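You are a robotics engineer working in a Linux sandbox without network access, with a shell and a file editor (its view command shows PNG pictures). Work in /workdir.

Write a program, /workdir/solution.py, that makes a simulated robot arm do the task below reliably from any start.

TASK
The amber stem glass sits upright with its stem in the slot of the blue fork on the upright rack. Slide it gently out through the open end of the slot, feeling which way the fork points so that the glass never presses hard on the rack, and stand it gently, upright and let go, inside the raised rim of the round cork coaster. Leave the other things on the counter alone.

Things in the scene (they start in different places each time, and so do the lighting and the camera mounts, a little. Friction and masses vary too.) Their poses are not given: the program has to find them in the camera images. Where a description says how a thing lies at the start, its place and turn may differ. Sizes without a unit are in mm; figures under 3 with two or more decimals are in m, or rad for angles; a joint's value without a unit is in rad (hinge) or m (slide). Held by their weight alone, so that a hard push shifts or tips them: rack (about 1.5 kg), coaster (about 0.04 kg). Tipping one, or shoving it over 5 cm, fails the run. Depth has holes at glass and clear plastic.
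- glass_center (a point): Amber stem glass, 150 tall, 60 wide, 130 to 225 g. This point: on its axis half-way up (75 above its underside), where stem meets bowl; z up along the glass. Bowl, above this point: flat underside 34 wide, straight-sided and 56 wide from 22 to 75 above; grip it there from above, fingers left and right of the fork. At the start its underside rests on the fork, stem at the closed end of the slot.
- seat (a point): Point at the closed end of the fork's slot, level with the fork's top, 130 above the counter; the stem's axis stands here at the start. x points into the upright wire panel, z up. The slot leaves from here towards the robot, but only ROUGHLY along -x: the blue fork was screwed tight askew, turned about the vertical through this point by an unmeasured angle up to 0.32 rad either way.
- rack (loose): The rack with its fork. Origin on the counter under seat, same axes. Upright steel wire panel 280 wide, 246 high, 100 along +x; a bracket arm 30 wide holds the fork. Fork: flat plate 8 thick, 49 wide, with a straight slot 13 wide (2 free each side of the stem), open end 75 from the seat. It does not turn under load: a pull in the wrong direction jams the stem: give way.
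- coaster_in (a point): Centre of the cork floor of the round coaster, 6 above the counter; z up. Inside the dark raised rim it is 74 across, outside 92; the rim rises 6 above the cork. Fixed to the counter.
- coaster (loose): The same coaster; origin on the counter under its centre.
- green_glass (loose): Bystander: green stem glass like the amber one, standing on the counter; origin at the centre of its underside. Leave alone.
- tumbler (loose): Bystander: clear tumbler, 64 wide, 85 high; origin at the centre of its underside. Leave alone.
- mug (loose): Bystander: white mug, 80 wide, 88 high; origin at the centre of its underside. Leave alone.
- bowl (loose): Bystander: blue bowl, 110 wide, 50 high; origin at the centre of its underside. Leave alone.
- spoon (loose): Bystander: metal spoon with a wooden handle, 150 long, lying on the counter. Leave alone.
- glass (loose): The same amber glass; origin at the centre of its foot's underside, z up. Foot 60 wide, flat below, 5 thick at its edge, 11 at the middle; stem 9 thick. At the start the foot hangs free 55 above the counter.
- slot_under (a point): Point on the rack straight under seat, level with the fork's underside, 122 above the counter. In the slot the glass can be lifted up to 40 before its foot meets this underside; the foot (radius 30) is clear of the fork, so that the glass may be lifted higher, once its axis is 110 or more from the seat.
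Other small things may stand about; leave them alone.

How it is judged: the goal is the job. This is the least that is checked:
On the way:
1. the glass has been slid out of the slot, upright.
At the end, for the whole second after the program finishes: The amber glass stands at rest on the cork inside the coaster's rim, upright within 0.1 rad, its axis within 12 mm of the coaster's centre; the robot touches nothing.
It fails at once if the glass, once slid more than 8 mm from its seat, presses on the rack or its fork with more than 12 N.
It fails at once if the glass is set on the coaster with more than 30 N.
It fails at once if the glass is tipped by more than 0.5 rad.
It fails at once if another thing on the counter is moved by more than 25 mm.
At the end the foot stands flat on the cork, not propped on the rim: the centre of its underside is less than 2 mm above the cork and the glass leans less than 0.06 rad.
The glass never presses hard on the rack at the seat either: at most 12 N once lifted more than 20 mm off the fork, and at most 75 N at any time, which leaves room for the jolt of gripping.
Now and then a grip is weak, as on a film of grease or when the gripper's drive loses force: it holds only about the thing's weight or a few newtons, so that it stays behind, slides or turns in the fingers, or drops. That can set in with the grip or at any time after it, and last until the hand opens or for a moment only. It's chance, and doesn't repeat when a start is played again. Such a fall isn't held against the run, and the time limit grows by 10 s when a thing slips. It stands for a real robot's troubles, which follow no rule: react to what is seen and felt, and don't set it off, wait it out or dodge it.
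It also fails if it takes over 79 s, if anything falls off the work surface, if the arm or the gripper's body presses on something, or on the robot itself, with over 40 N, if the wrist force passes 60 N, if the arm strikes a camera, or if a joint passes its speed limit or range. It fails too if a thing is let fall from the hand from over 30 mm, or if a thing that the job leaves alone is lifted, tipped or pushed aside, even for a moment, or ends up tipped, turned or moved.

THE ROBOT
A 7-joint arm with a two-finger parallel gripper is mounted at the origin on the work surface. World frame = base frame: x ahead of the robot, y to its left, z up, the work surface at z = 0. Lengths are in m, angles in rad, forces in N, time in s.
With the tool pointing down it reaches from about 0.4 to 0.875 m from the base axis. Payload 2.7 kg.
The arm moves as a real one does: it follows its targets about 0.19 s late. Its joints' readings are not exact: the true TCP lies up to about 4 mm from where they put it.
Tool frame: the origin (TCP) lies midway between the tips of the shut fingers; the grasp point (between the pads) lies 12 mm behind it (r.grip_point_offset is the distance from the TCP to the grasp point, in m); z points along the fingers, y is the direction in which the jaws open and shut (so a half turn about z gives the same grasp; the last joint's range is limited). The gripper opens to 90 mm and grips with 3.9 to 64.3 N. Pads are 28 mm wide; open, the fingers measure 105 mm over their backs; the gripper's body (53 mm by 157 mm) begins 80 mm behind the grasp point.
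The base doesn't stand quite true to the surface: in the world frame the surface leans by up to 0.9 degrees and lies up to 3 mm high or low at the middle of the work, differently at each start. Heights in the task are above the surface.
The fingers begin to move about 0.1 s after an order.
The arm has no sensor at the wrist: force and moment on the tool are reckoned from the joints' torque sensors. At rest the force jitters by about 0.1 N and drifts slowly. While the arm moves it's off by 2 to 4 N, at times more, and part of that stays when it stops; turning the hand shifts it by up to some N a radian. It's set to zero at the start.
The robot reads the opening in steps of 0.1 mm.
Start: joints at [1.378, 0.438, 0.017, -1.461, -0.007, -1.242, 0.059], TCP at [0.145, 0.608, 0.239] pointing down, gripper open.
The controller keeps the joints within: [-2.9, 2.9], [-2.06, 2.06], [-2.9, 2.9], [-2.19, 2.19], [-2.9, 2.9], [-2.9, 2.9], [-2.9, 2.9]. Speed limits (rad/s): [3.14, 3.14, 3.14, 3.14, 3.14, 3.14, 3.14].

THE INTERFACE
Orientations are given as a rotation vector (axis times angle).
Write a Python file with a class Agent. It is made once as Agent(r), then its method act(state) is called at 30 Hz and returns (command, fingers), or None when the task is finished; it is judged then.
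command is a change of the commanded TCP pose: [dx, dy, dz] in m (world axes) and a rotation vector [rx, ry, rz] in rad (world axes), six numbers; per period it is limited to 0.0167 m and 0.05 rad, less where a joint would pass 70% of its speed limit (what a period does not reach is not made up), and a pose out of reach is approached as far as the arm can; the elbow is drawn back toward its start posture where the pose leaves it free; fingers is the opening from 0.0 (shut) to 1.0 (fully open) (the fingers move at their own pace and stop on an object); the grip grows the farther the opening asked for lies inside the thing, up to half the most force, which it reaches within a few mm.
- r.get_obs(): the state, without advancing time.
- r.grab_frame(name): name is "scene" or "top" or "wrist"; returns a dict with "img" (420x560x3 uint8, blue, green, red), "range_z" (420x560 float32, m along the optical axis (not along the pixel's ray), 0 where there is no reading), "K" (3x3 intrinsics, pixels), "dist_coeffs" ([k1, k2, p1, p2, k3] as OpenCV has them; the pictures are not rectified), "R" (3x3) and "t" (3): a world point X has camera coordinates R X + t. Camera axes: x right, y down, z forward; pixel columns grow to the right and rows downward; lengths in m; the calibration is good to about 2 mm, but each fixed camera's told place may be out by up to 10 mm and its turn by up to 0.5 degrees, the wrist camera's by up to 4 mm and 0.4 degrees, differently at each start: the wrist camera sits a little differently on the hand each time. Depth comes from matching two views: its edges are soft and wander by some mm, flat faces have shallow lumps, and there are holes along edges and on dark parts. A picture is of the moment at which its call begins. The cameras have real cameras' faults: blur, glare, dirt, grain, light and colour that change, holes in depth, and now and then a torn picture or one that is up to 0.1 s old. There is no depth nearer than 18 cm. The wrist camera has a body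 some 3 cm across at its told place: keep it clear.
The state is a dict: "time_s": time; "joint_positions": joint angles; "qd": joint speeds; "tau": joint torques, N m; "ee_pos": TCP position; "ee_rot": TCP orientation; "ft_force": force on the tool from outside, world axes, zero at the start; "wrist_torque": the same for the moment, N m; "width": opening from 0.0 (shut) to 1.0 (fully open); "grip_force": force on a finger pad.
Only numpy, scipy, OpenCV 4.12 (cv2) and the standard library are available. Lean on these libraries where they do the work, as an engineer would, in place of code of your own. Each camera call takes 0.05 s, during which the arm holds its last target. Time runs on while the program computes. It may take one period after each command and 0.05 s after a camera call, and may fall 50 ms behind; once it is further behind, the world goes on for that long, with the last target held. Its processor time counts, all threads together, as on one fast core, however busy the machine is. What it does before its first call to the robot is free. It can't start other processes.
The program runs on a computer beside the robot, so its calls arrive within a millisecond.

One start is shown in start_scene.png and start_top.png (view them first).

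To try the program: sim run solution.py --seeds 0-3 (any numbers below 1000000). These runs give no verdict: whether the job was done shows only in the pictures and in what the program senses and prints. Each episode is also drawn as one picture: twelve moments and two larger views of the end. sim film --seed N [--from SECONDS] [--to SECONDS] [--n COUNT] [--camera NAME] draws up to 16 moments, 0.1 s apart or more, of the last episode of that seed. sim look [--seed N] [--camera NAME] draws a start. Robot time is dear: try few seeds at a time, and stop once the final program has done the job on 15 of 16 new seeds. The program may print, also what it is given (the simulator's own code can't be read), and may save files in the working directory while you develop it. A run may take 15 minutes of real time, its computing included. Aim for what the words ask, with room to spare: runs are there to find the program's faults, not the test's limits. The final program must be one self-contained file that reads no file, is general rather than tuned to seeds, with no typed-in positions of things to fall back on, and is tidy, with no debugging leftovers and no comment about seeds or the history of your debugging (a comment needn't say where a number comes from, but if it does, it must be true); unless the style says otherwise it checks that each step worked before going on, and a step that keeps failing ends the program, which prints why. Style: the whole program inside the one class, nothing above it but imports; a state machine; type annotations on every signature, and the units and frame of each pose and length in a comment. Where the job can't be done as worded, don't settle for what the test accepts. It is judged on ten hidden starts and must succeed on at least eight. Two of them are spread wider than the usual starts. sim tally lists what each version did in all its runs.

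View /workdir/start_scene.png

View /workdir/start_top.png

```bash
cd /workdir; ls -la; sim --help; sim run --help; sim look --help; sim film --help; python3 -V; nproc
```

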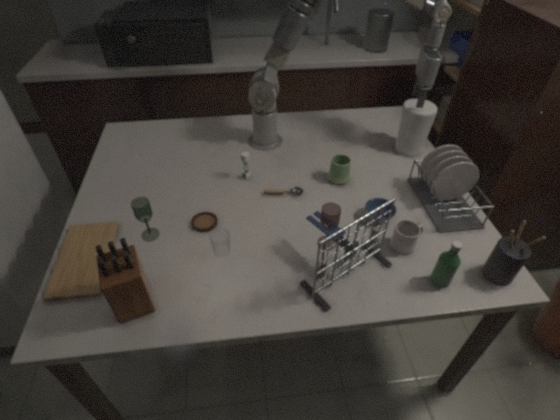

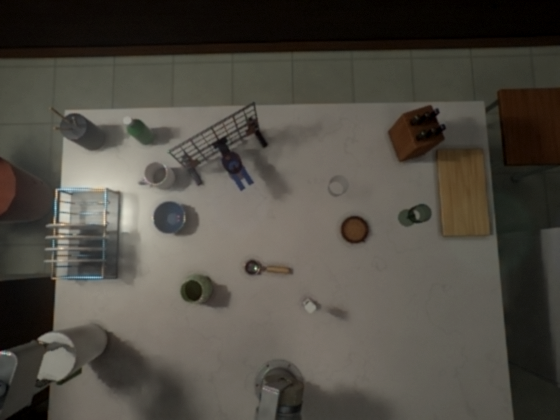

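```text
total 592
drwxr-xr-x  3 agent agent   4096 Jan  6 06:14 .
drwxr-xr-x 23 root  root    4096 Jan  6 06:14 ..
drwxr-xr-x  2 agent agent   4096 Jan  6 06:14 pics
-rw-r--r--  1 agent agent 343886 Jan  1  1970 start_scene.png
-rw-r--r--  1 agent agent 249053 Jan  1  1970 start_top.png
usage: sim [-h] {run,look,film,tally} ...

positional arguments:
  {run,look,film,tally}

options:
  -h, --help            show this help message and exit
usage: sim run [-h] [--seeds SEEDS] [--film] program

positional arguments:
  program

options:
  -h, --help     show this help message and exit
  --seeds SEEDS
  --film
usage: sim look [-h] [--seed SEED] [--camera CAMERA]

options:
  -h, --help       show this help message and exit
  --seed SEED
  --camera CAMERA
usage: sim film [-h] [--seed SEED] [--from START] [--to STOP] [--n N]
                [--camera CAMERA]

options:
  -h, --help       show this help message and exit
  --seed SEED
  --from START
  --to STOP
  --n N
  --camera CAMERA
Python 3.13.15
4
```

```bash
cd /workdir; for s in 0 1 2 3 4 5; do sim look --seed $s --camera top; done; sim look --seed 0 --camera wrist; ls pics; python3 -c "import cv2,scipy,numpy;print(cv2.__version__,scipy.__version__,numpy.__version__)"; python3 -c "import matplotlib"
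```

```text
picture: /workdir/pics/look_1.png
picture: /workdir/pics/look_2.png
picture: /workdir/pics/look_3.png
picture: /workdir/pics/look_4.png
picture: /workdir/pics/look_5.png
picture: /workdir/pics/look_6.png
picture: /workdir/pics/look_7.png
look_1.png
look_2.png
look_3.png
look_4.png
look_5.png
look_6.png
look_7.png
4.12.0 1.16.1 2.3.5
Traceback (most recent call last):
  File "<string>", line 1, in <module>
    import matplotlib
ModuleNotFoundError: No module named 'matplotlib'
```

```bash
cd /workdir; python3 -c "
import cv2,numpy as np
ims=[cv2.imread(f'pics/look_{i}.png') for i in range(1,7)]
print(ims[0].shape)
cv2.imwrite('m.png',np.vstack([np.hstack(ims[:3]),np.hstack(ims[3:])]))"
```

View /workdir/m.png

View /workdir/pics/look_7.png

```text
(420, 560, 3)
```

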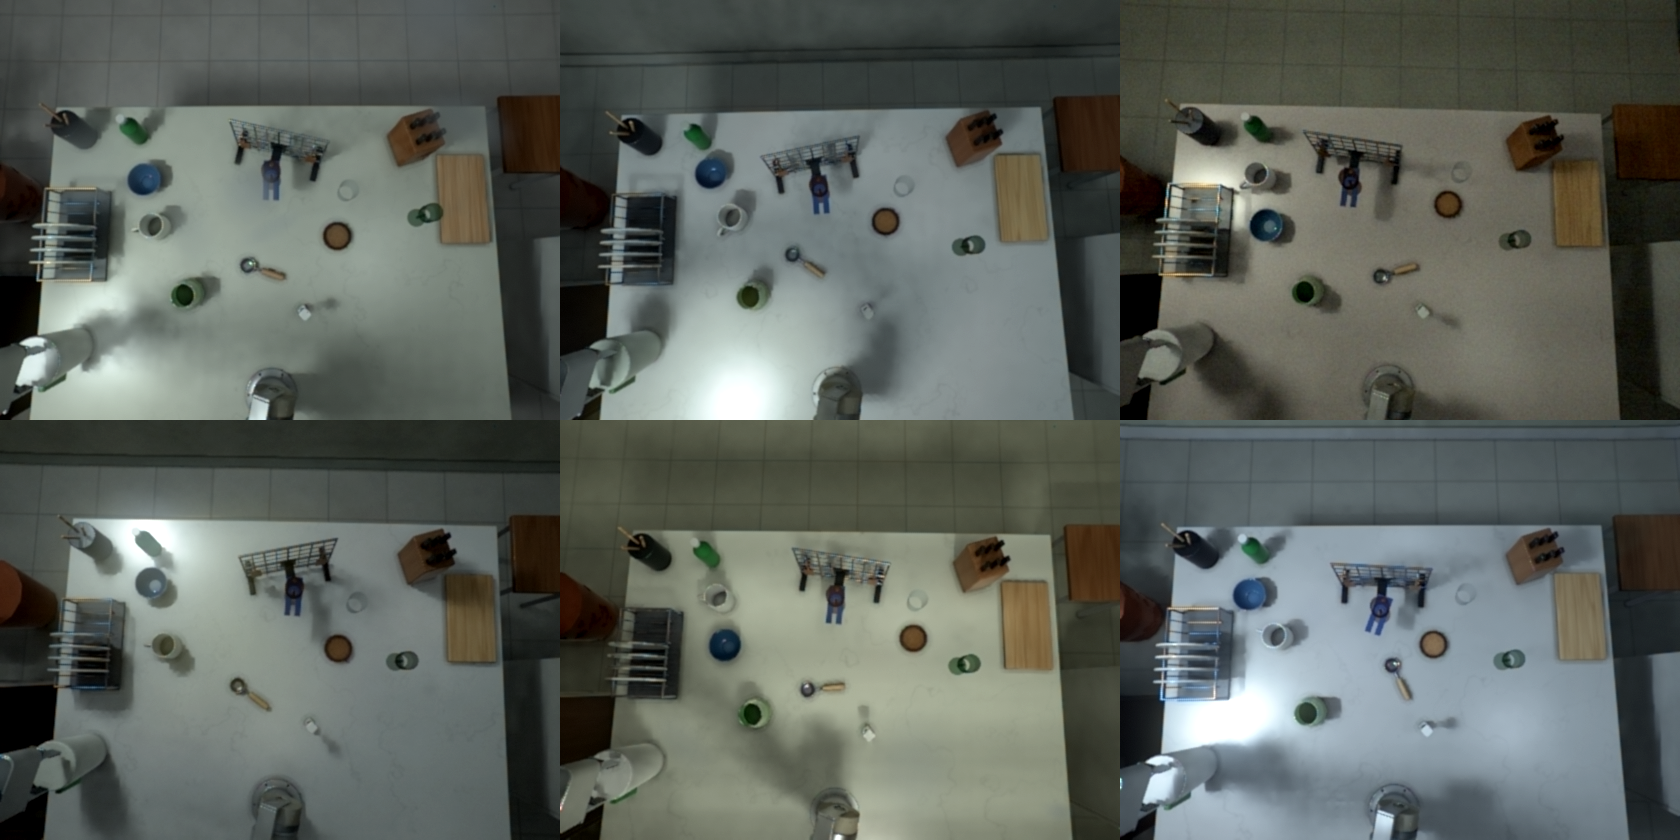

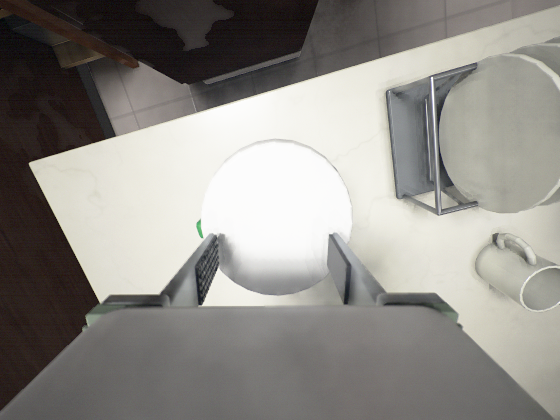

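```bash
cd /workdir; mkdir -p d; cat > probe.py <<'E'
import numpy as np, pickle, os, time
class Agent:
    def __init__(s,r):
        s.r=r
        d={n:[r.grab_frame(n) for _ in range(3)] for n in ("top","scene","wrist")}
        d['obs']=r.get_obs(); d['off']=r.grip_point_offset
        print(d['obs'],d['off'],[a for a in dir(r) if not a.startswith('_')])
        for n in ("top","scene","wrist"):
            f=d[n][0]; print(n,f['K'],f['dist_coeffs'],f['R'],-f['R'].T@f['t'],f.keys())
        pickle.dump(d,open(f'/workdir/d/p_{time.time():.2f}.pkl','wb'))
    def act(s,st): return None
E
sim run probe.py --seeds 0-1; ls d; sim tally
```

```text
seed 0: ran (1.75 s)
  peaks (forces smoothed over 0.04 s; joint_speed as a share of its limit): {'wrist_N': 0.02, 'joint_speed': 0.0}
  printed:
    {'time_s': 0.45, 'joint_positions': array([ 1.37810269,  0.43931136,  0.01656042, -1.4622515 , -0.00727115,
           -1.24177804,  0.05850337]), 'qd': array([ 1.56315582e-03, -1.34813647e-03,  1.22473749e-05, -1.25881197e-04,
            2.02859965e-03, -1.05911927e-03, -2.43482099e-04]), 'tau': array([-2.62736366e-02, -2.88692770e+01, -1.11211099e+00,  1.13609065e+01,
           -5.42300519e-01, -2.32409218e-02,  5.67589256e-03]), 'ee_pos': array([0.14466893, 0.6076094 , 0.23759187]), 'ee_rot': array([ 2.46463880e+00,  1.94650742e+00, -2.15257002e-03]), 'ft_force': array([ 0.03128209, -0.09948428,  0.04832575]), 'wrist_torque': array([-0.01520899,  0.00976002,  0.00024195]), 'grip_force': 0.0, 'width': 1.0} 0.0115 ['PlanningError', 'get_obs', 'grab_frame', 'grip_point_offset']
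    top [[383.55333333   0.         279.5       ]
     [  0.         383.55333333 209.5       ]
     [  0.           0.           1.        ]] [-0.05  0.06  0.    0.    0.  ] [[-0.01017062 -0.99992488 -0.00684082]
     [-0.99073236  0.01100331 -0.13538213]
     [ 0.13544723  0.0054005  -0.99076984]] [ 0.41787635 -0.03486971  1.26846848] dict_keys(['img', 'range_z', 'K', 'dist_coeffs', 'R', 't'])
    scene [[376.075   0.    280.375]
     [  0.    375.9   209.85 ]
     [  0.      0.      1.   ]] [-0.028   0.0185  0.      0.      0.    ] [[ 0.12607895  0.9918924   0.01592366]
     [ 0.69801444 -0.07729557 -0.71189974]
     [-0.70489711  0.10087052 -0.70210056]] [ 1.44042206 -0.13700585  0.9799186 ] dict_keys(['img', 'range_z', 'K', 'dist_coeffs', 'R', 't'])
    wrist [[235.41   0.   274.18]
     [  0.   252.28 207.4 ]
     [  0.     0.     1.  ]] [0. 0. 0. 0. 0.] [[ 9.73053449e-01 -2.30579427e-01 -3.36482894e-04]
     [-2.21856425e-01 -9.36637667e-01  2.71089666e-01]
     [-6.28228624e-02 -2.63710084e-01 -9.62554040e-01]] [0.16540703 0.68637554 0.41753512] dict_keys(['img', 'range_z', 'K', 'dist_coeffs', 'R', 't'])
seed 1: ran (1.75 s)
  peaks (forces smoothed over 0.04 s; joint_speed as a share of its limit): {'wrist_N': 0.02, 'joint_speed': 0.0}
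  printed:
    {'time_s': 0.45, 'joint_positions': array([ 1.37812258,  0.43929981,  0.01656303, -1.46223027, -0.00726868,
           -1.24179141,  0.05849211]), 'qd': array([-0.00032806, -0.0002832 ,  0.00111216,  0.00102623, -0.00097884,
           -0.00058767,  0.00063699]), 'tau': array([-4.05612933e-01, -2.85563277e+01, -1.25908974e+00,  1.70874104e+01,
           -5.66419673e-01, -3.18232176e-02,  1.93034268e-03]), 'ee_pos': array([0.14465576, 0.60761863, 0.23760759]), 'ee_rot': array([ 2.46461912e+00,  1.94655704e+00, -2.13310666e-03]), 'ft_force': array([-0.03441829,  0.06863819,  0.11492054]), 'wrist_torque': array([ 0.00444331, -0.00111442,  0.00557794]), 'grip_force': 0.0, 'width': 1.0} 0.0115 ['PlanningError', 'get_obs', 'grab_frame', 'grip_point_offset']
    top [[383.55333333   0.         279.5       ]
     [  0.         383.55333333 209.5       ]
     [  0.           0.           1.        ]] [-0.05  0.06  0.    0.    0.  ] [[-0.02024469 -0.99978645 -0.0041484 ]
     [-0.991122    0.02061424 -0.13134773]
     [ 0.1314052   0.00145247 -0.99132768]] [ 0.41017636 -0.01145828  1.28632671] dict_keys(['img', 'range_z', 'K', 'dist_coeffs', 'R', 't'])
    scene [[376.075   0.    280.375]
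     [  0.    375.9   209.85 ]
     [  0.      0.      1.   ]] [-0.028   0.0185  0.      0.      0.    ] [[ 0.15454757  0.98797283  0.00497326]
     [ 0.67319528 -0.10162024 -0.73244893]
     [-0.72313426  0.11654618 -0.68080381]] [ 1.45666703 -0.15055621  0.92680238] dict_keys(['img', 'range_z', 'K', 'dist_coeffs', 'R', 't'])
    wrist [[235.41   0.   274.18]
     [  0.   252.28 207.4 ]
     [  0.     0.     1.  ]] [0. 0. 0. 0. 0.] [[ 9.73057773e-01 -2.30561166e-01 -3.44950577e-04]
     [-2.21837380e-01 -9.36645573e-01  2.71077937e-01]
     [-6.28231417e-02 -2.63697971e-01 -9.62557340e-01]] [0.165394   0.686379   0.41754689] dict_keys(['img', 'range_z', 'K', 'dist_coeffs', 'R', 't'])
2 run
p_1799216195.24.pkl
p_1799216196.16.pkl
version 1, probe.py: 2 runs, on seeds 0-1; peak wrist force 0 N, highest fall 0 mm, largest shift of a thing to be left alone 0 mm
The program as it stands hasn't run.
```

```bash
cd /workdir; cat > u.py <<'E'
import numpy as np, cv2, pickle, glob
def rays(f):
    v,u=np.mgrid[:420,:560]
    p=cv2.undistortPoints(np.stack([u,v],-1).reshape(-1,1,2).astype(np.float32),f['K'],f['dist_coeffs']).reshape(420,560,2)
    return np.dstack([p,np.ones((420,560))])
def cloud(f):
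    return (rays(f)*f['range_z'][...,None]-f['t'])@f['R']
def hview(f,lo=-0.02,hi=0.28):
    z=cloud(f)[...,2]
    c=cv2.applyColorMap(np.uint8(np.clip((z-lo)/(hi-lo),0,1)*255),cv2.COLORMAP_TURBO); c[f['range_z']==0]=0
    return c
def ortho(f,z,x0,x1,y0,y1,res):
    X,Y=np.meshgrid(np.arange(x1,x0,-res),np.arange(y1,y0,-res),indexing='ij')
    P=np.stack([X,Y,np.full_like(X,z)],-1).reshape(-1,3)
    uv=cv2.projectPoints(P,cv2.Rodrigues(f['R'])[0],f['t'],f['K'],f['dist_coeffs'])[0].reshape(*X.shape,2).astype(np.float32)
    return cv2.remap(f['img'],uv,None,cv2.INTER_CUBIC)
E
python3 -c "
from u import *
d=pickle.load(open(sorted(glob.glob('d/p_*'))[0],'rb'))
cv2.imwrite('m.png',np.vstack([np.hstack([d[n][0]['img'] for n in ('top','scene','wrist')]),np.hstack([hview(d[n][0]) for n in ('top','scene','wrist')])]))
f=d['wrist'][0];print(cloud(f)[200,280],f['range_z'][200,280])
f=d['top'][0];c=cloud(f);print(c[190,271],c[236,338],c[190,348],c[215,428],c[311,304],c[294,184],c[345,70])
cv2.imwrite('m2.png',cv2.resize(f['img'][100:300,200:460],None,fx=5,fy=5,interpolation=cv2.INTER_CUBIC))
"
```

View /workdir/m.png

View /workdir/m2.png

```text
[0.15890456 0.63771247 0.22231321] 0.20116456
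[ 0.64902701  0.0181134  -0.00399539] [ 0.48729645 -0.20485294 -0.00589662] [ 0.41017636 -0.01145828  1.28632671] [ 0.55230125 -0.51604924 -0.00826565] [ 0.25580772 -0.0777615   0.09554219] [0.30614988 0.30981666 0.00783651] [0.18764828 0.57914321 0.19504427]
```

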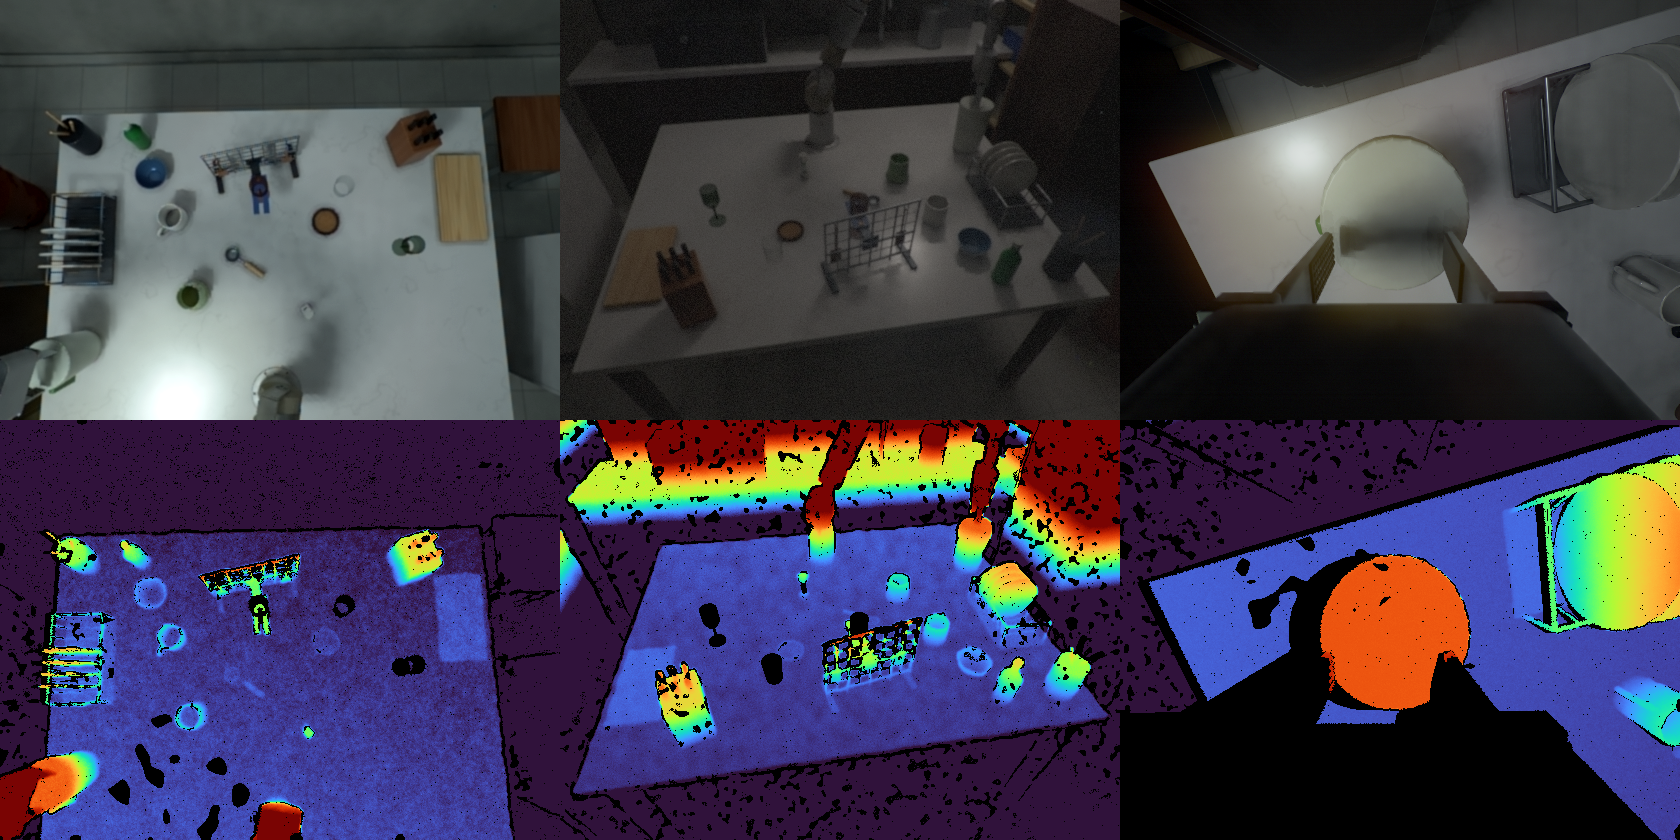

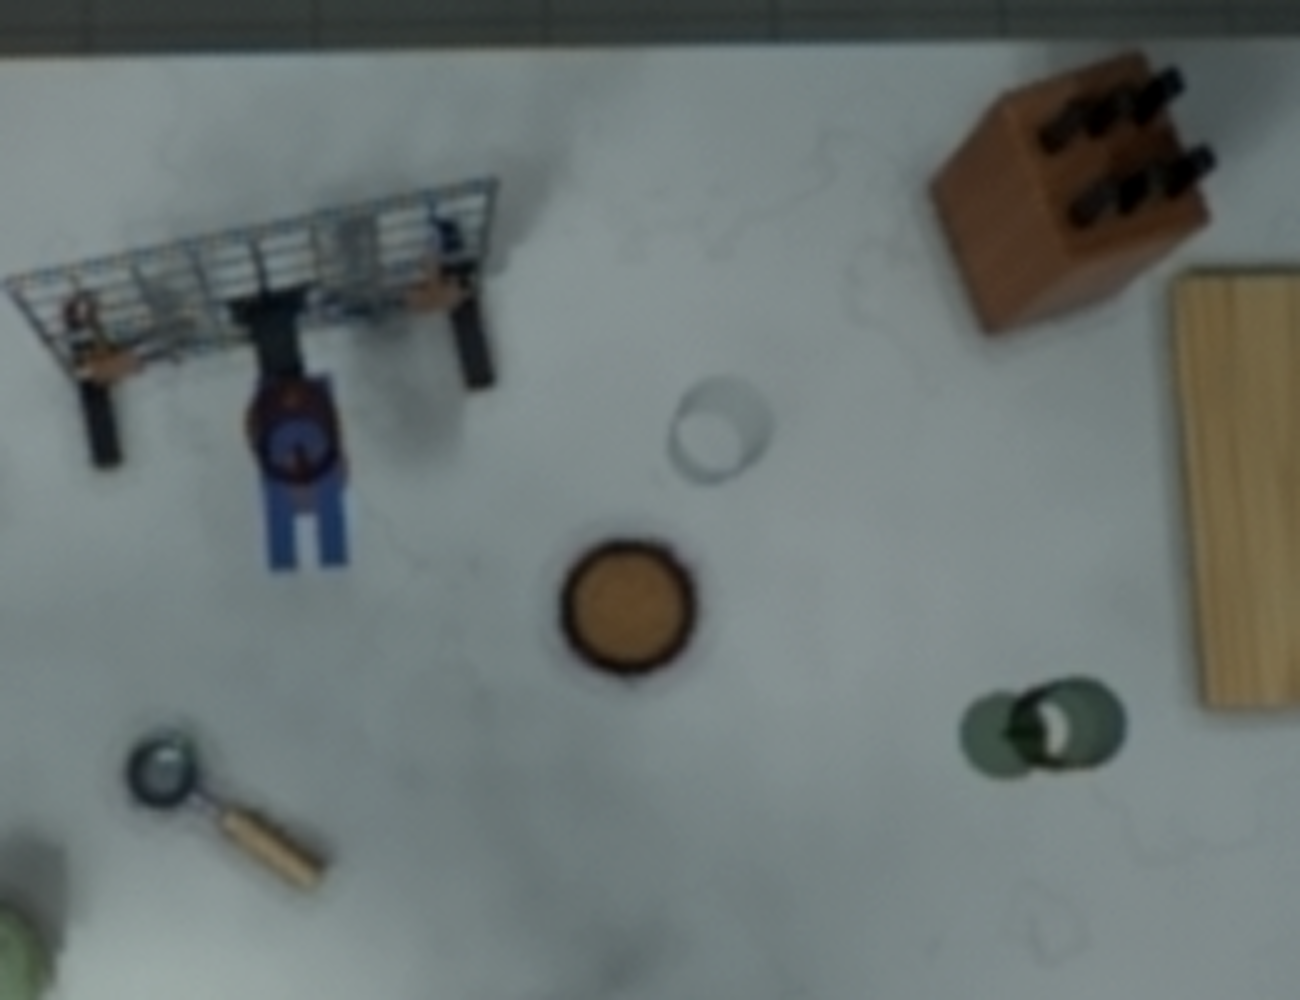

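```bash
cd /workdir; cat > probe.py <<'E'
import numpy as np, pickle, os, time, cv2
from scipy.spatial.transform import Rotation as Rot
def rays(f):
    v,u=np.mgrid[:420,:560]
    p=cv2.undistortPoints(np.stack([u,v],-1).reshape(-1,1,2).astype(np.float32),f['K'],f['dist_coeffs']).reshape(420,560,2)
    return np.dstack([p,np.ones((420,560))])
def coarse(f):
    ry=rays(f); c=(ry*f['range_z'][...,None]-f['t'])@f['R']
    im=f['img'].astype(np.float32)+4
    ok=f['range_z']>0
    tab=ok&(abs(c[...,2])<0.02)&(c[...,0]>0.2)
    im/=np.median(im[tab],0)
    blue=(im[...,0]-im[...,2])/im.sum(-1)
    m=ok&(abs(c[...,2]-0.125)<0.025)&(blue>0.08)&(c[...,0]>0.35)&(abs(c[...,1])<0.35)
    n,l,s,ce=cv2.connectedComponentsWithStats(cv2.dilate(m.astype(np.uint8),np.ones((5,5))))
    k=1+np.argmax([(m&(l==i)).sum() for i in range(1,n)]); fork=np.median(c[m&(l==k)],0)
    m=ok&(abs(c[...,2])<0.025)&(blue<-0.1)&(c[...,0]>0.3)&(abs(c[...,1])<0.42)
    dt=cv2.distanceTransform(m.astype(np.uint8),cv2.DIST_L2,3); v,u=np.unravel_index(dt.argmax(),dt.shape)
    return fork,c[v,u]
class Agent:
    def __init__(s,r):
        s.r=r; s.d={'log':[]}
        s.d['top']=[r.grab_frame('top') for _ in range(2)]; s.d['scene']=[r.grab_frame('scene')]
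        s.fork,s.co=coarse(s.d['top'][0]); print(s.fork,s.co)
        o=r.get_obs(); s.p=o['ee_pos'].copy(); s.R=Rot.from_rotvec(o['ee_rot']); s.g=s.run(); s.f=1.
    def move(s,p,yaw,v=0.3):
        R1=Rot.from_euler('z',yaw)*Rot.from_rotvec([np.pi,0,0]); p0=s.p.copy(); dr=(R1*s.R.inv()).as_rotvec(); dp=np.array(p)-p0
        n=int(30*max(0.4,1.57*np.linalg.norm(dp)/v,1.57*np.linalg.norm(dr)/1.0))
        w=np.diff(0.5-0.5*np.cos(np.linspace(0,np.pi,n+1)))
        for k in w: yield np.r_[dp*k,dr*k]
        s.p=np.array(p); s.R=R1
    def wait(s,t):
        for _ in range(int(t*30)): yield np.zeros(6)
    def snap(s,n):
        yield from s.wait(0.6)
        s.d[n]=[s.r.grab_frame('wrist') for _ in range(2)]; s.d[n+'_o']=s.st
        print(n,s.st['time_s'],(s.st['ee_pos']-s.p).round(4),(Rot.from_rotvec(s.st['ee_rot'])*s.R.inv()).as_rotvec().round(4),s.st['ft_force'].round(2),s.st['joint_positions'].round(2))
    def run(s):
        yield from s.move(s.p+[0,0,0.09],1.337)
        f,c=s.fork,s.co
        yield from s.move([0.45,0.25,0.33],0.5)
        yield from s.move([c[0]-0.06,c[1],0.25],0); yield from s.snap('c1')
        yield from s.move([c[0]-0.06,c[1],0.17],0); yield from s.snap('c2')
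        yield from s.move([c[0]-0.06,c[1],0.25],0)
        yield from s.move([f[0]-0.07,f[1],0.25],0); yield from s.snap('f1')
        yield from s.move([f[0]-0.02,f[1],0.235],0); yield from s.snap('f2')
        yield from s.move([f[0]+0.035,f[1],0.235],0); yield from s.snap('f3')
        s.f=0.6; yield from s.snap('f4')
    def act(s,st):
        s.st=st; s.d['log'].append(st)
        c=next(s.g,None)
        if c is None:
            pickle.dump(s.d,open(f'/workdir/d/q_{time.time():.2f}.pkl','wb')); return None
        return c,s.f
E
sim run probe.py --seeds 0-3; python3 -c "
from u import *
rows=[]
for p in sorted(glob.glob('d/q_*')):
    d=pickle.load(open(p,'rb'))
    rows.append(np.hstack([d[n][0]['img'] for n in ('c2','f1','f2','f3')]))
cv2.imwrite('m.png',np.vstack(rows))"
```

View /workdir/m.png

```text
seed 0: ran (13.85 s)
  peaks (forces smoothed over 0.04 s; joint_speed as a share of its limit): {'wrist_N': 1.82, 'joint_speed': 0.18}
  printed:
    [ 0.64832775 -0.01573943  0.13292835] [ 0.503673   -0.21660133  0.00511973]
    c1 6.1167 [ 0.002   0.0003 -0.0004] [0.0001 0.0001 0.0006] [ 6.8  -7.34 -1.6 ] [-0.09  0.26 -0.36 -1.72  0.1  -1.18 -0.47]
    c2 7.2167 [0.0009 0.0014 0.0011] [ 0.0027 -0.004  -0.0016] [ 6.67 -7.18 -0.13] [-0.17  0.31 -0.27 -1.84  0.1  -0.99 -0.48]
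    f1 9.55 [0.     0.0007 0.001 ] [-0.0001 -0.0019  0.0004] [ 6.78 -8.86 -0.34] [ 0.06  0.35 -0.04 -1.56  0.02 -1.23  0.02]
    f2 10.65 [0.     0.0005 0.0009] [-0.0001 -0.0015  0.0001] [ 6.85 -8.15 -0.3 ] [ 0.03  0.45 -0.01 -1.45  0.   -1.24  0.02]
    f3 11.75 [-0.      0.0004  0.0013] [-0.0001 -0.0022  0.    ] [ 6.24 -7.9  -0.86] [ 0.01  0.55  0.03 -1.29 -0.02 -1.3   0.04]
    f4 12.45 [0.0004 0.0004 0.0012] [-0.     -0.0022 -0.    ] [ 6.31 -7.69 -1.03] [ 0.    0.55  0.03 -1.29 -0.02 -1.3   0.04]
seed 1: ran (13.45 s)
  peaks (forces smoothed over 0.04 s; joint_speed as a share of its limit): {'wrist_N': 1.85, 'joint_speed': 0.2}
  printed:
    [0.59261073 0.04599725 0.12081756] [ 0.55223556 -0.16287909 -0.00247205]
    c1 5.85 [ 0.002   0.0005 -0.0006] [0.     0.0003 0.0006] [-8.03  0.24  0.51] [ 0.01  0.3  -0.33 -1.67  0.1  -1.19 -0.34]
    c2 6.95 [0.0007 0.0014 0.0012] [ 0.0027 -0.0037 -0.0015] [-6.32  1.63  0.58] [-0.06  0.35 -0.24 -1.79  0.1  -1.01 -0.34]
    f1 9.15 [ 0.0001 -0.      0.0009] [-0.0001 -0.0018 -0.0007] [-7.42  0.21  0.49] [ 0.2   0.25 -0.06 -1.7   0.01 -1.19  0.14]
    f2 10.25 [0.0002 0.0005 0.0009] [-0.0001 -0.0019  0.0002] [-7.99  0.36 -0.62] [ 0.17  0.35 -0.04 -1.6   0.01 -1.19  0.13]
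    f3 11.35 [-0.      0.0005  0.0012] [-0.     -0.0021  0.001 ] [-6.92  0.74 -0.9 ] [ 0.13  0.45 -0.01 -1.45  0.   -1.24  0.12]
    f4 12.05 [0.0003 0.0004 0.0011] [-0.     -0.0021  0.0001] [-6.97  0.17 -0.81] [ 0.13  0.45 -0.   -1.45 -0.   -1.24  0.13]
seed 2: ran (14.25 s)
  peaks (forces smoothed over 0.04 s; joint_speed as a share of its limit): {'wrist_N': 1.88, 'joint_speed': 0.19}
  printed:
    [0.63232365 0.11967828 0.13301323] [ 0.5966108  -0.20013888  0.00845835]
    c1 6.0833 [ 0.0022  0.0004 -0.0007] [-0.0001 -0.0001  0.0008] [-2.83 -0.75  0.36] [-0.1   0.39 -0.27 -1.53  0.11 -1.23 -0.39]
    c2 7.1833 [0.0007 0.0012 0.0013] [ 0.0021 -0.0037 -0.0011] [-3.38 -1.7   1.15] [-0.15  0.44 -0.2  -1.65  0.1  -1.06 -0.38]
    f1 9.95 [0.0001 0.0015 0.0008] [ 0.     -0.0017  0.0023] [-3.13 -2.2  -0.05] [ 0.26  0.34  0.01 -1.58 -0.   -1.22  0.27]
    f2 11.05 [0.     0.0003 0.0012] [-0.     -0.0021 -0.0004] [-1.85 -2.36 -0.42] [ 0.24  0.44  0.02 -1.47 -0.01 -1.23  0.25]
    f3 12.15 [-0.      0.0005  0.0013] [ 0.     -0.0021  0.0005] [-1.5  -2.02  0.54] [ 0.2   0.54  0.04 -1.31 -0.02 -1.29  0.24]
    f4 12.85 [0.0002 0.0004 0.0006] [-0.0002 -0.0013  0.0009] [-1.94 -2.61  1.  ] [ 0.2   0.54  0.04 -1.31 -0.02 -1.29  0.24]
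seed 3: ran (13.62 s)
  peaks (forces smoothed over 0.04 s; joint_speed as a share of its limit): {'wrist_N': 1.8, 'joint_speed': 0.18}
  printed:
    [ 0.63569869 -0.03814751  0.1302721 ] [ 0.50757316 -0.2042578   0.01000465]
    c1 6.05 [ 0.002   0.0004 -0.0004] [0.0001 0.0003 0.0005] [ 0.46 -1.91 -1.52] [-0.06  0.26 -0.36 -1.72  0.1  -1.18 -0.45]
    c2 7.15 [0.0008 0.0014 0.0011] [ 0.0029 -0.0041 -0.0017] [-0.22 -3.78 -1.21] [-0.14  0.31 -0.27 -1.85  0.1  -0.99 -0.45]
    f1 9.3167 [0.0001 0.0011 0.001 ] [-0.0001 -0.002   0.0013] [-0.69 -2.63 -1.32] [ 0.04  0.33 -0.06 -1.59  0.02 -1.22 -0.03]
    f2 10.4167 [0.     0.0004 0.0008] [-0.0001 -0.0014  0.    ] [-0.52 -2.63 -1.26] [ 0.01  0.43 -0.03 -1.48  0.01 -1.23 -0.02]
    f3 11.5167 [-0.      0.0005  0.0014] [-0.0001 -0.0022  0.    ] [-0.44 -2.89 -2.34] [-0.02  0.53  0.01 -1.32 -0.01 -1.29 -0.  ]
    f4 12.2167 [0.0005 0.0004 0.0012] [-0.0001 -0.0023 -0.    ] [-0.58 -2.73 -2.42] [-0.02  0.53  0.02 -1.32 -0.01 -1.29  0.  ]
seed 0 drawn, picture: /workdir/pics/film_6_0.png
seed 1 drawn, picture: /workdir/pics/film_6_1.png
seed 2 drawn, picture: /workdir/pics/film_6_2.png
seed 3 drawn, picture: /workdir/pics/film_6_3.png
4 run
```

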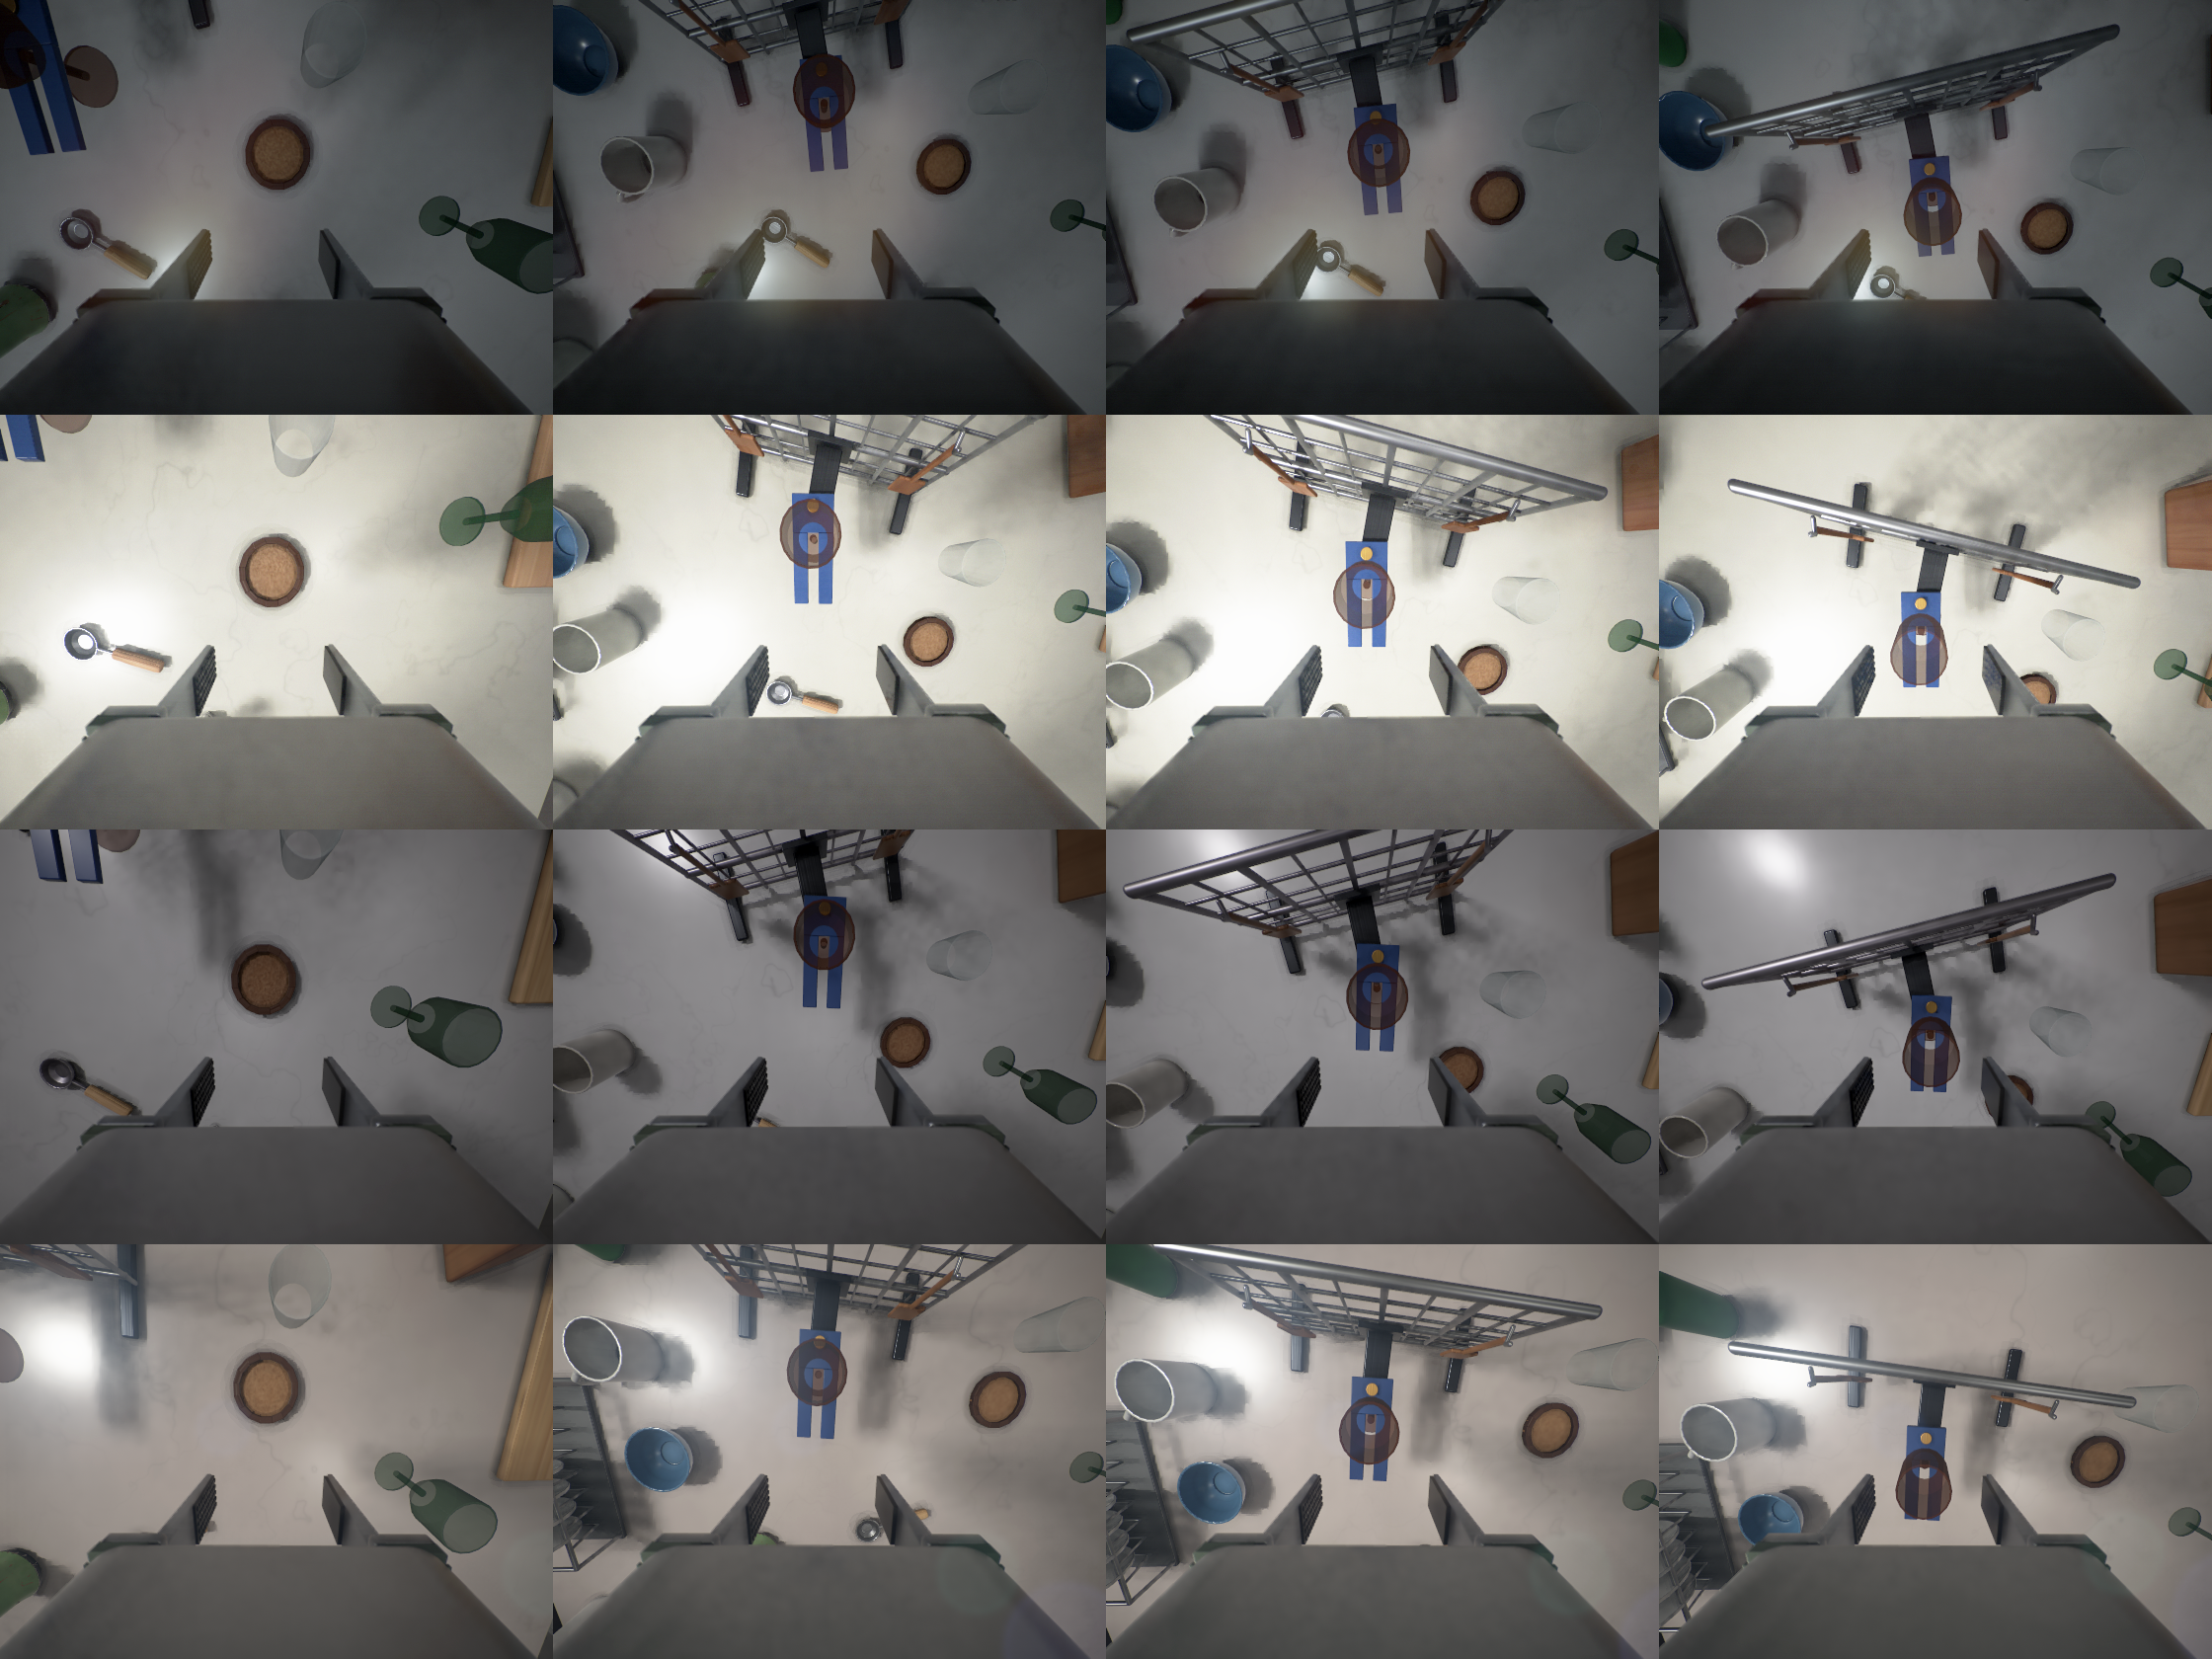

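```bash
cd /workdir; python3 -c "
from u import *
import probe
rows=[]
for p in sorted(glob.glob('d/q_*')):
    d=pickle.load(open(p,'rb')); f,c=probe.coarse(d['top'][0]); r=[]
    for n in ('f1','f2','f3'):
        r.append(ortho(d[n][0],0.13,f[0]-0.06,f[0]+0.12,f[1]-0.06,f[1]+0.06,0.0004)[:450,:300])
    g=dict(d['f2'][0]);g['img']=hview(g,0.11,0.15);r.append(ortho(g,0.13,f[0]-0.06,f[0]+0.12,f[1]-0.06,f[1]+0.06,0.0004)[:450,:300])
    r.append(ortho(d['c2'][0],0.01,c[0]-0.09,c[0]+0.09,c[1]-0.06,c[1]+0.06,0.0004)[:450,:300])
    g=dict(d['c2'][0]);g['img']=hview(g,-0.01,0.02);r.append(ortho(g,0.01,c[0]-0.09,c[0]+0.09,c[1]-0.06,c[1]+0.06,0.0004)[:450,:300])
    rows.append(np.hstack(r))
    for n in ('c1','c2','f1','f2','f3','top'):
        C=cloud(d[n][0]);m=(d[n][0]['range_z']>0)&(abs(C[...,2])<0.02);P=C[m]
        A=np.c_[P[:,0]-0.55,P[:,1],np.ones(len(P))];k=np.ones(len(P),bool)
        for t in (0.008,0.004,0.003): w=np.linalg.lstsq(A[k],P[k,2],rcond=None)[0];k=abs(A@w-P[:,2])<t
        mf=(d[n][0]['range_z']>0)&(abs(C[...,2]-0.13)<0.012)&(np.linalg.norm(C[...,:2]-f[:2],axis=-1)<0.05)
        print(n,w.round(4),k.mean().round(2),'fork',np.median(C[mf][:,2]).round(4) if mf.any() else 0,(w@[f[0]-0.55,f[1],1]).round(4))
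cv2.imwrite('m.png',np.vstack(rows))"
```

View /workdir/m.png

```text
c1 [-0.0076 -0.0013  0.0032] 0.94 fork 0.1325 0.0029
c2 [-0.0075 -0.0012  0.0031] 0.95 fork 0.1324 0.0028
f1 [-0.0069  0.0012  0.0033] 0.93 fork 0.1329 0.003
f2 [-0.0069  0.0014  0.003 ] 0.93 fork 0.1326 0.0028
f3 [-0.0069  0.0014  0.0028] 0.95 fork 0.1323 0.0026
top [-0.0153  0.0059 -0.0068] 0.54 fork 0.1222 -0.0072
c1 [0.0044 0.0113 0.0083] 0.91 fork 0.1378 0.0086
c2 [0.0046 0.0113 0.008 ] 0.94 fork 0.1373 0.0083
f1 [0.0055 0.0139 0.0073] 0.95 fork 0.1372 0.0077
f2 [0.0056 0.0141 0.0071] 0.96 fork 0.1369 0.0074
f3 [0.0056 0.0143 0.0068] 0.97 fork 0.1368 0.0071
top [-0.0017  0.01    0.0049] 0.58 fork 0.1337 0.0045
c1 [0.0192 0.0051 0.002 ] 0.89 fork 0.1328 0.0035
c2 [0.0193 0.0051 0.0019] 0.94 fork 0.1324 0.0034
f1 [0.0201 0.0073 0.0017] 0.95 fork 0.1328 0.0031
f2 [0.0203 0.0075 0.0014] 0.96 fork 0.1326 0.0029
f3 [0.0202 0.0077 0.0013] 0.97 fork 0.1324 0.0027
top [ 0.0133 -0.0011  0.0027] 0.56 fork 0.1312 0.0038
c1 [0.0093 0.0051 0.0017] 0.85 fork 0.132 0.0031
c2 [0.0094 0.0052 0.0014] 0.91 fork 0 0.0028
f1 [0.0099 0.0089 0.0029] 0.92 fork 0.1343 0.0048
f2 [0.0098 0.009  0.0025] 0.92 fork 0.1341 0.0044
f3 [0.0098 0.0091 0.0022] 0.94 fork 0.1343 0.0041
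top [0.0057 0.0117 0.0044] 0.56 fork 0.1353 0.0063
```

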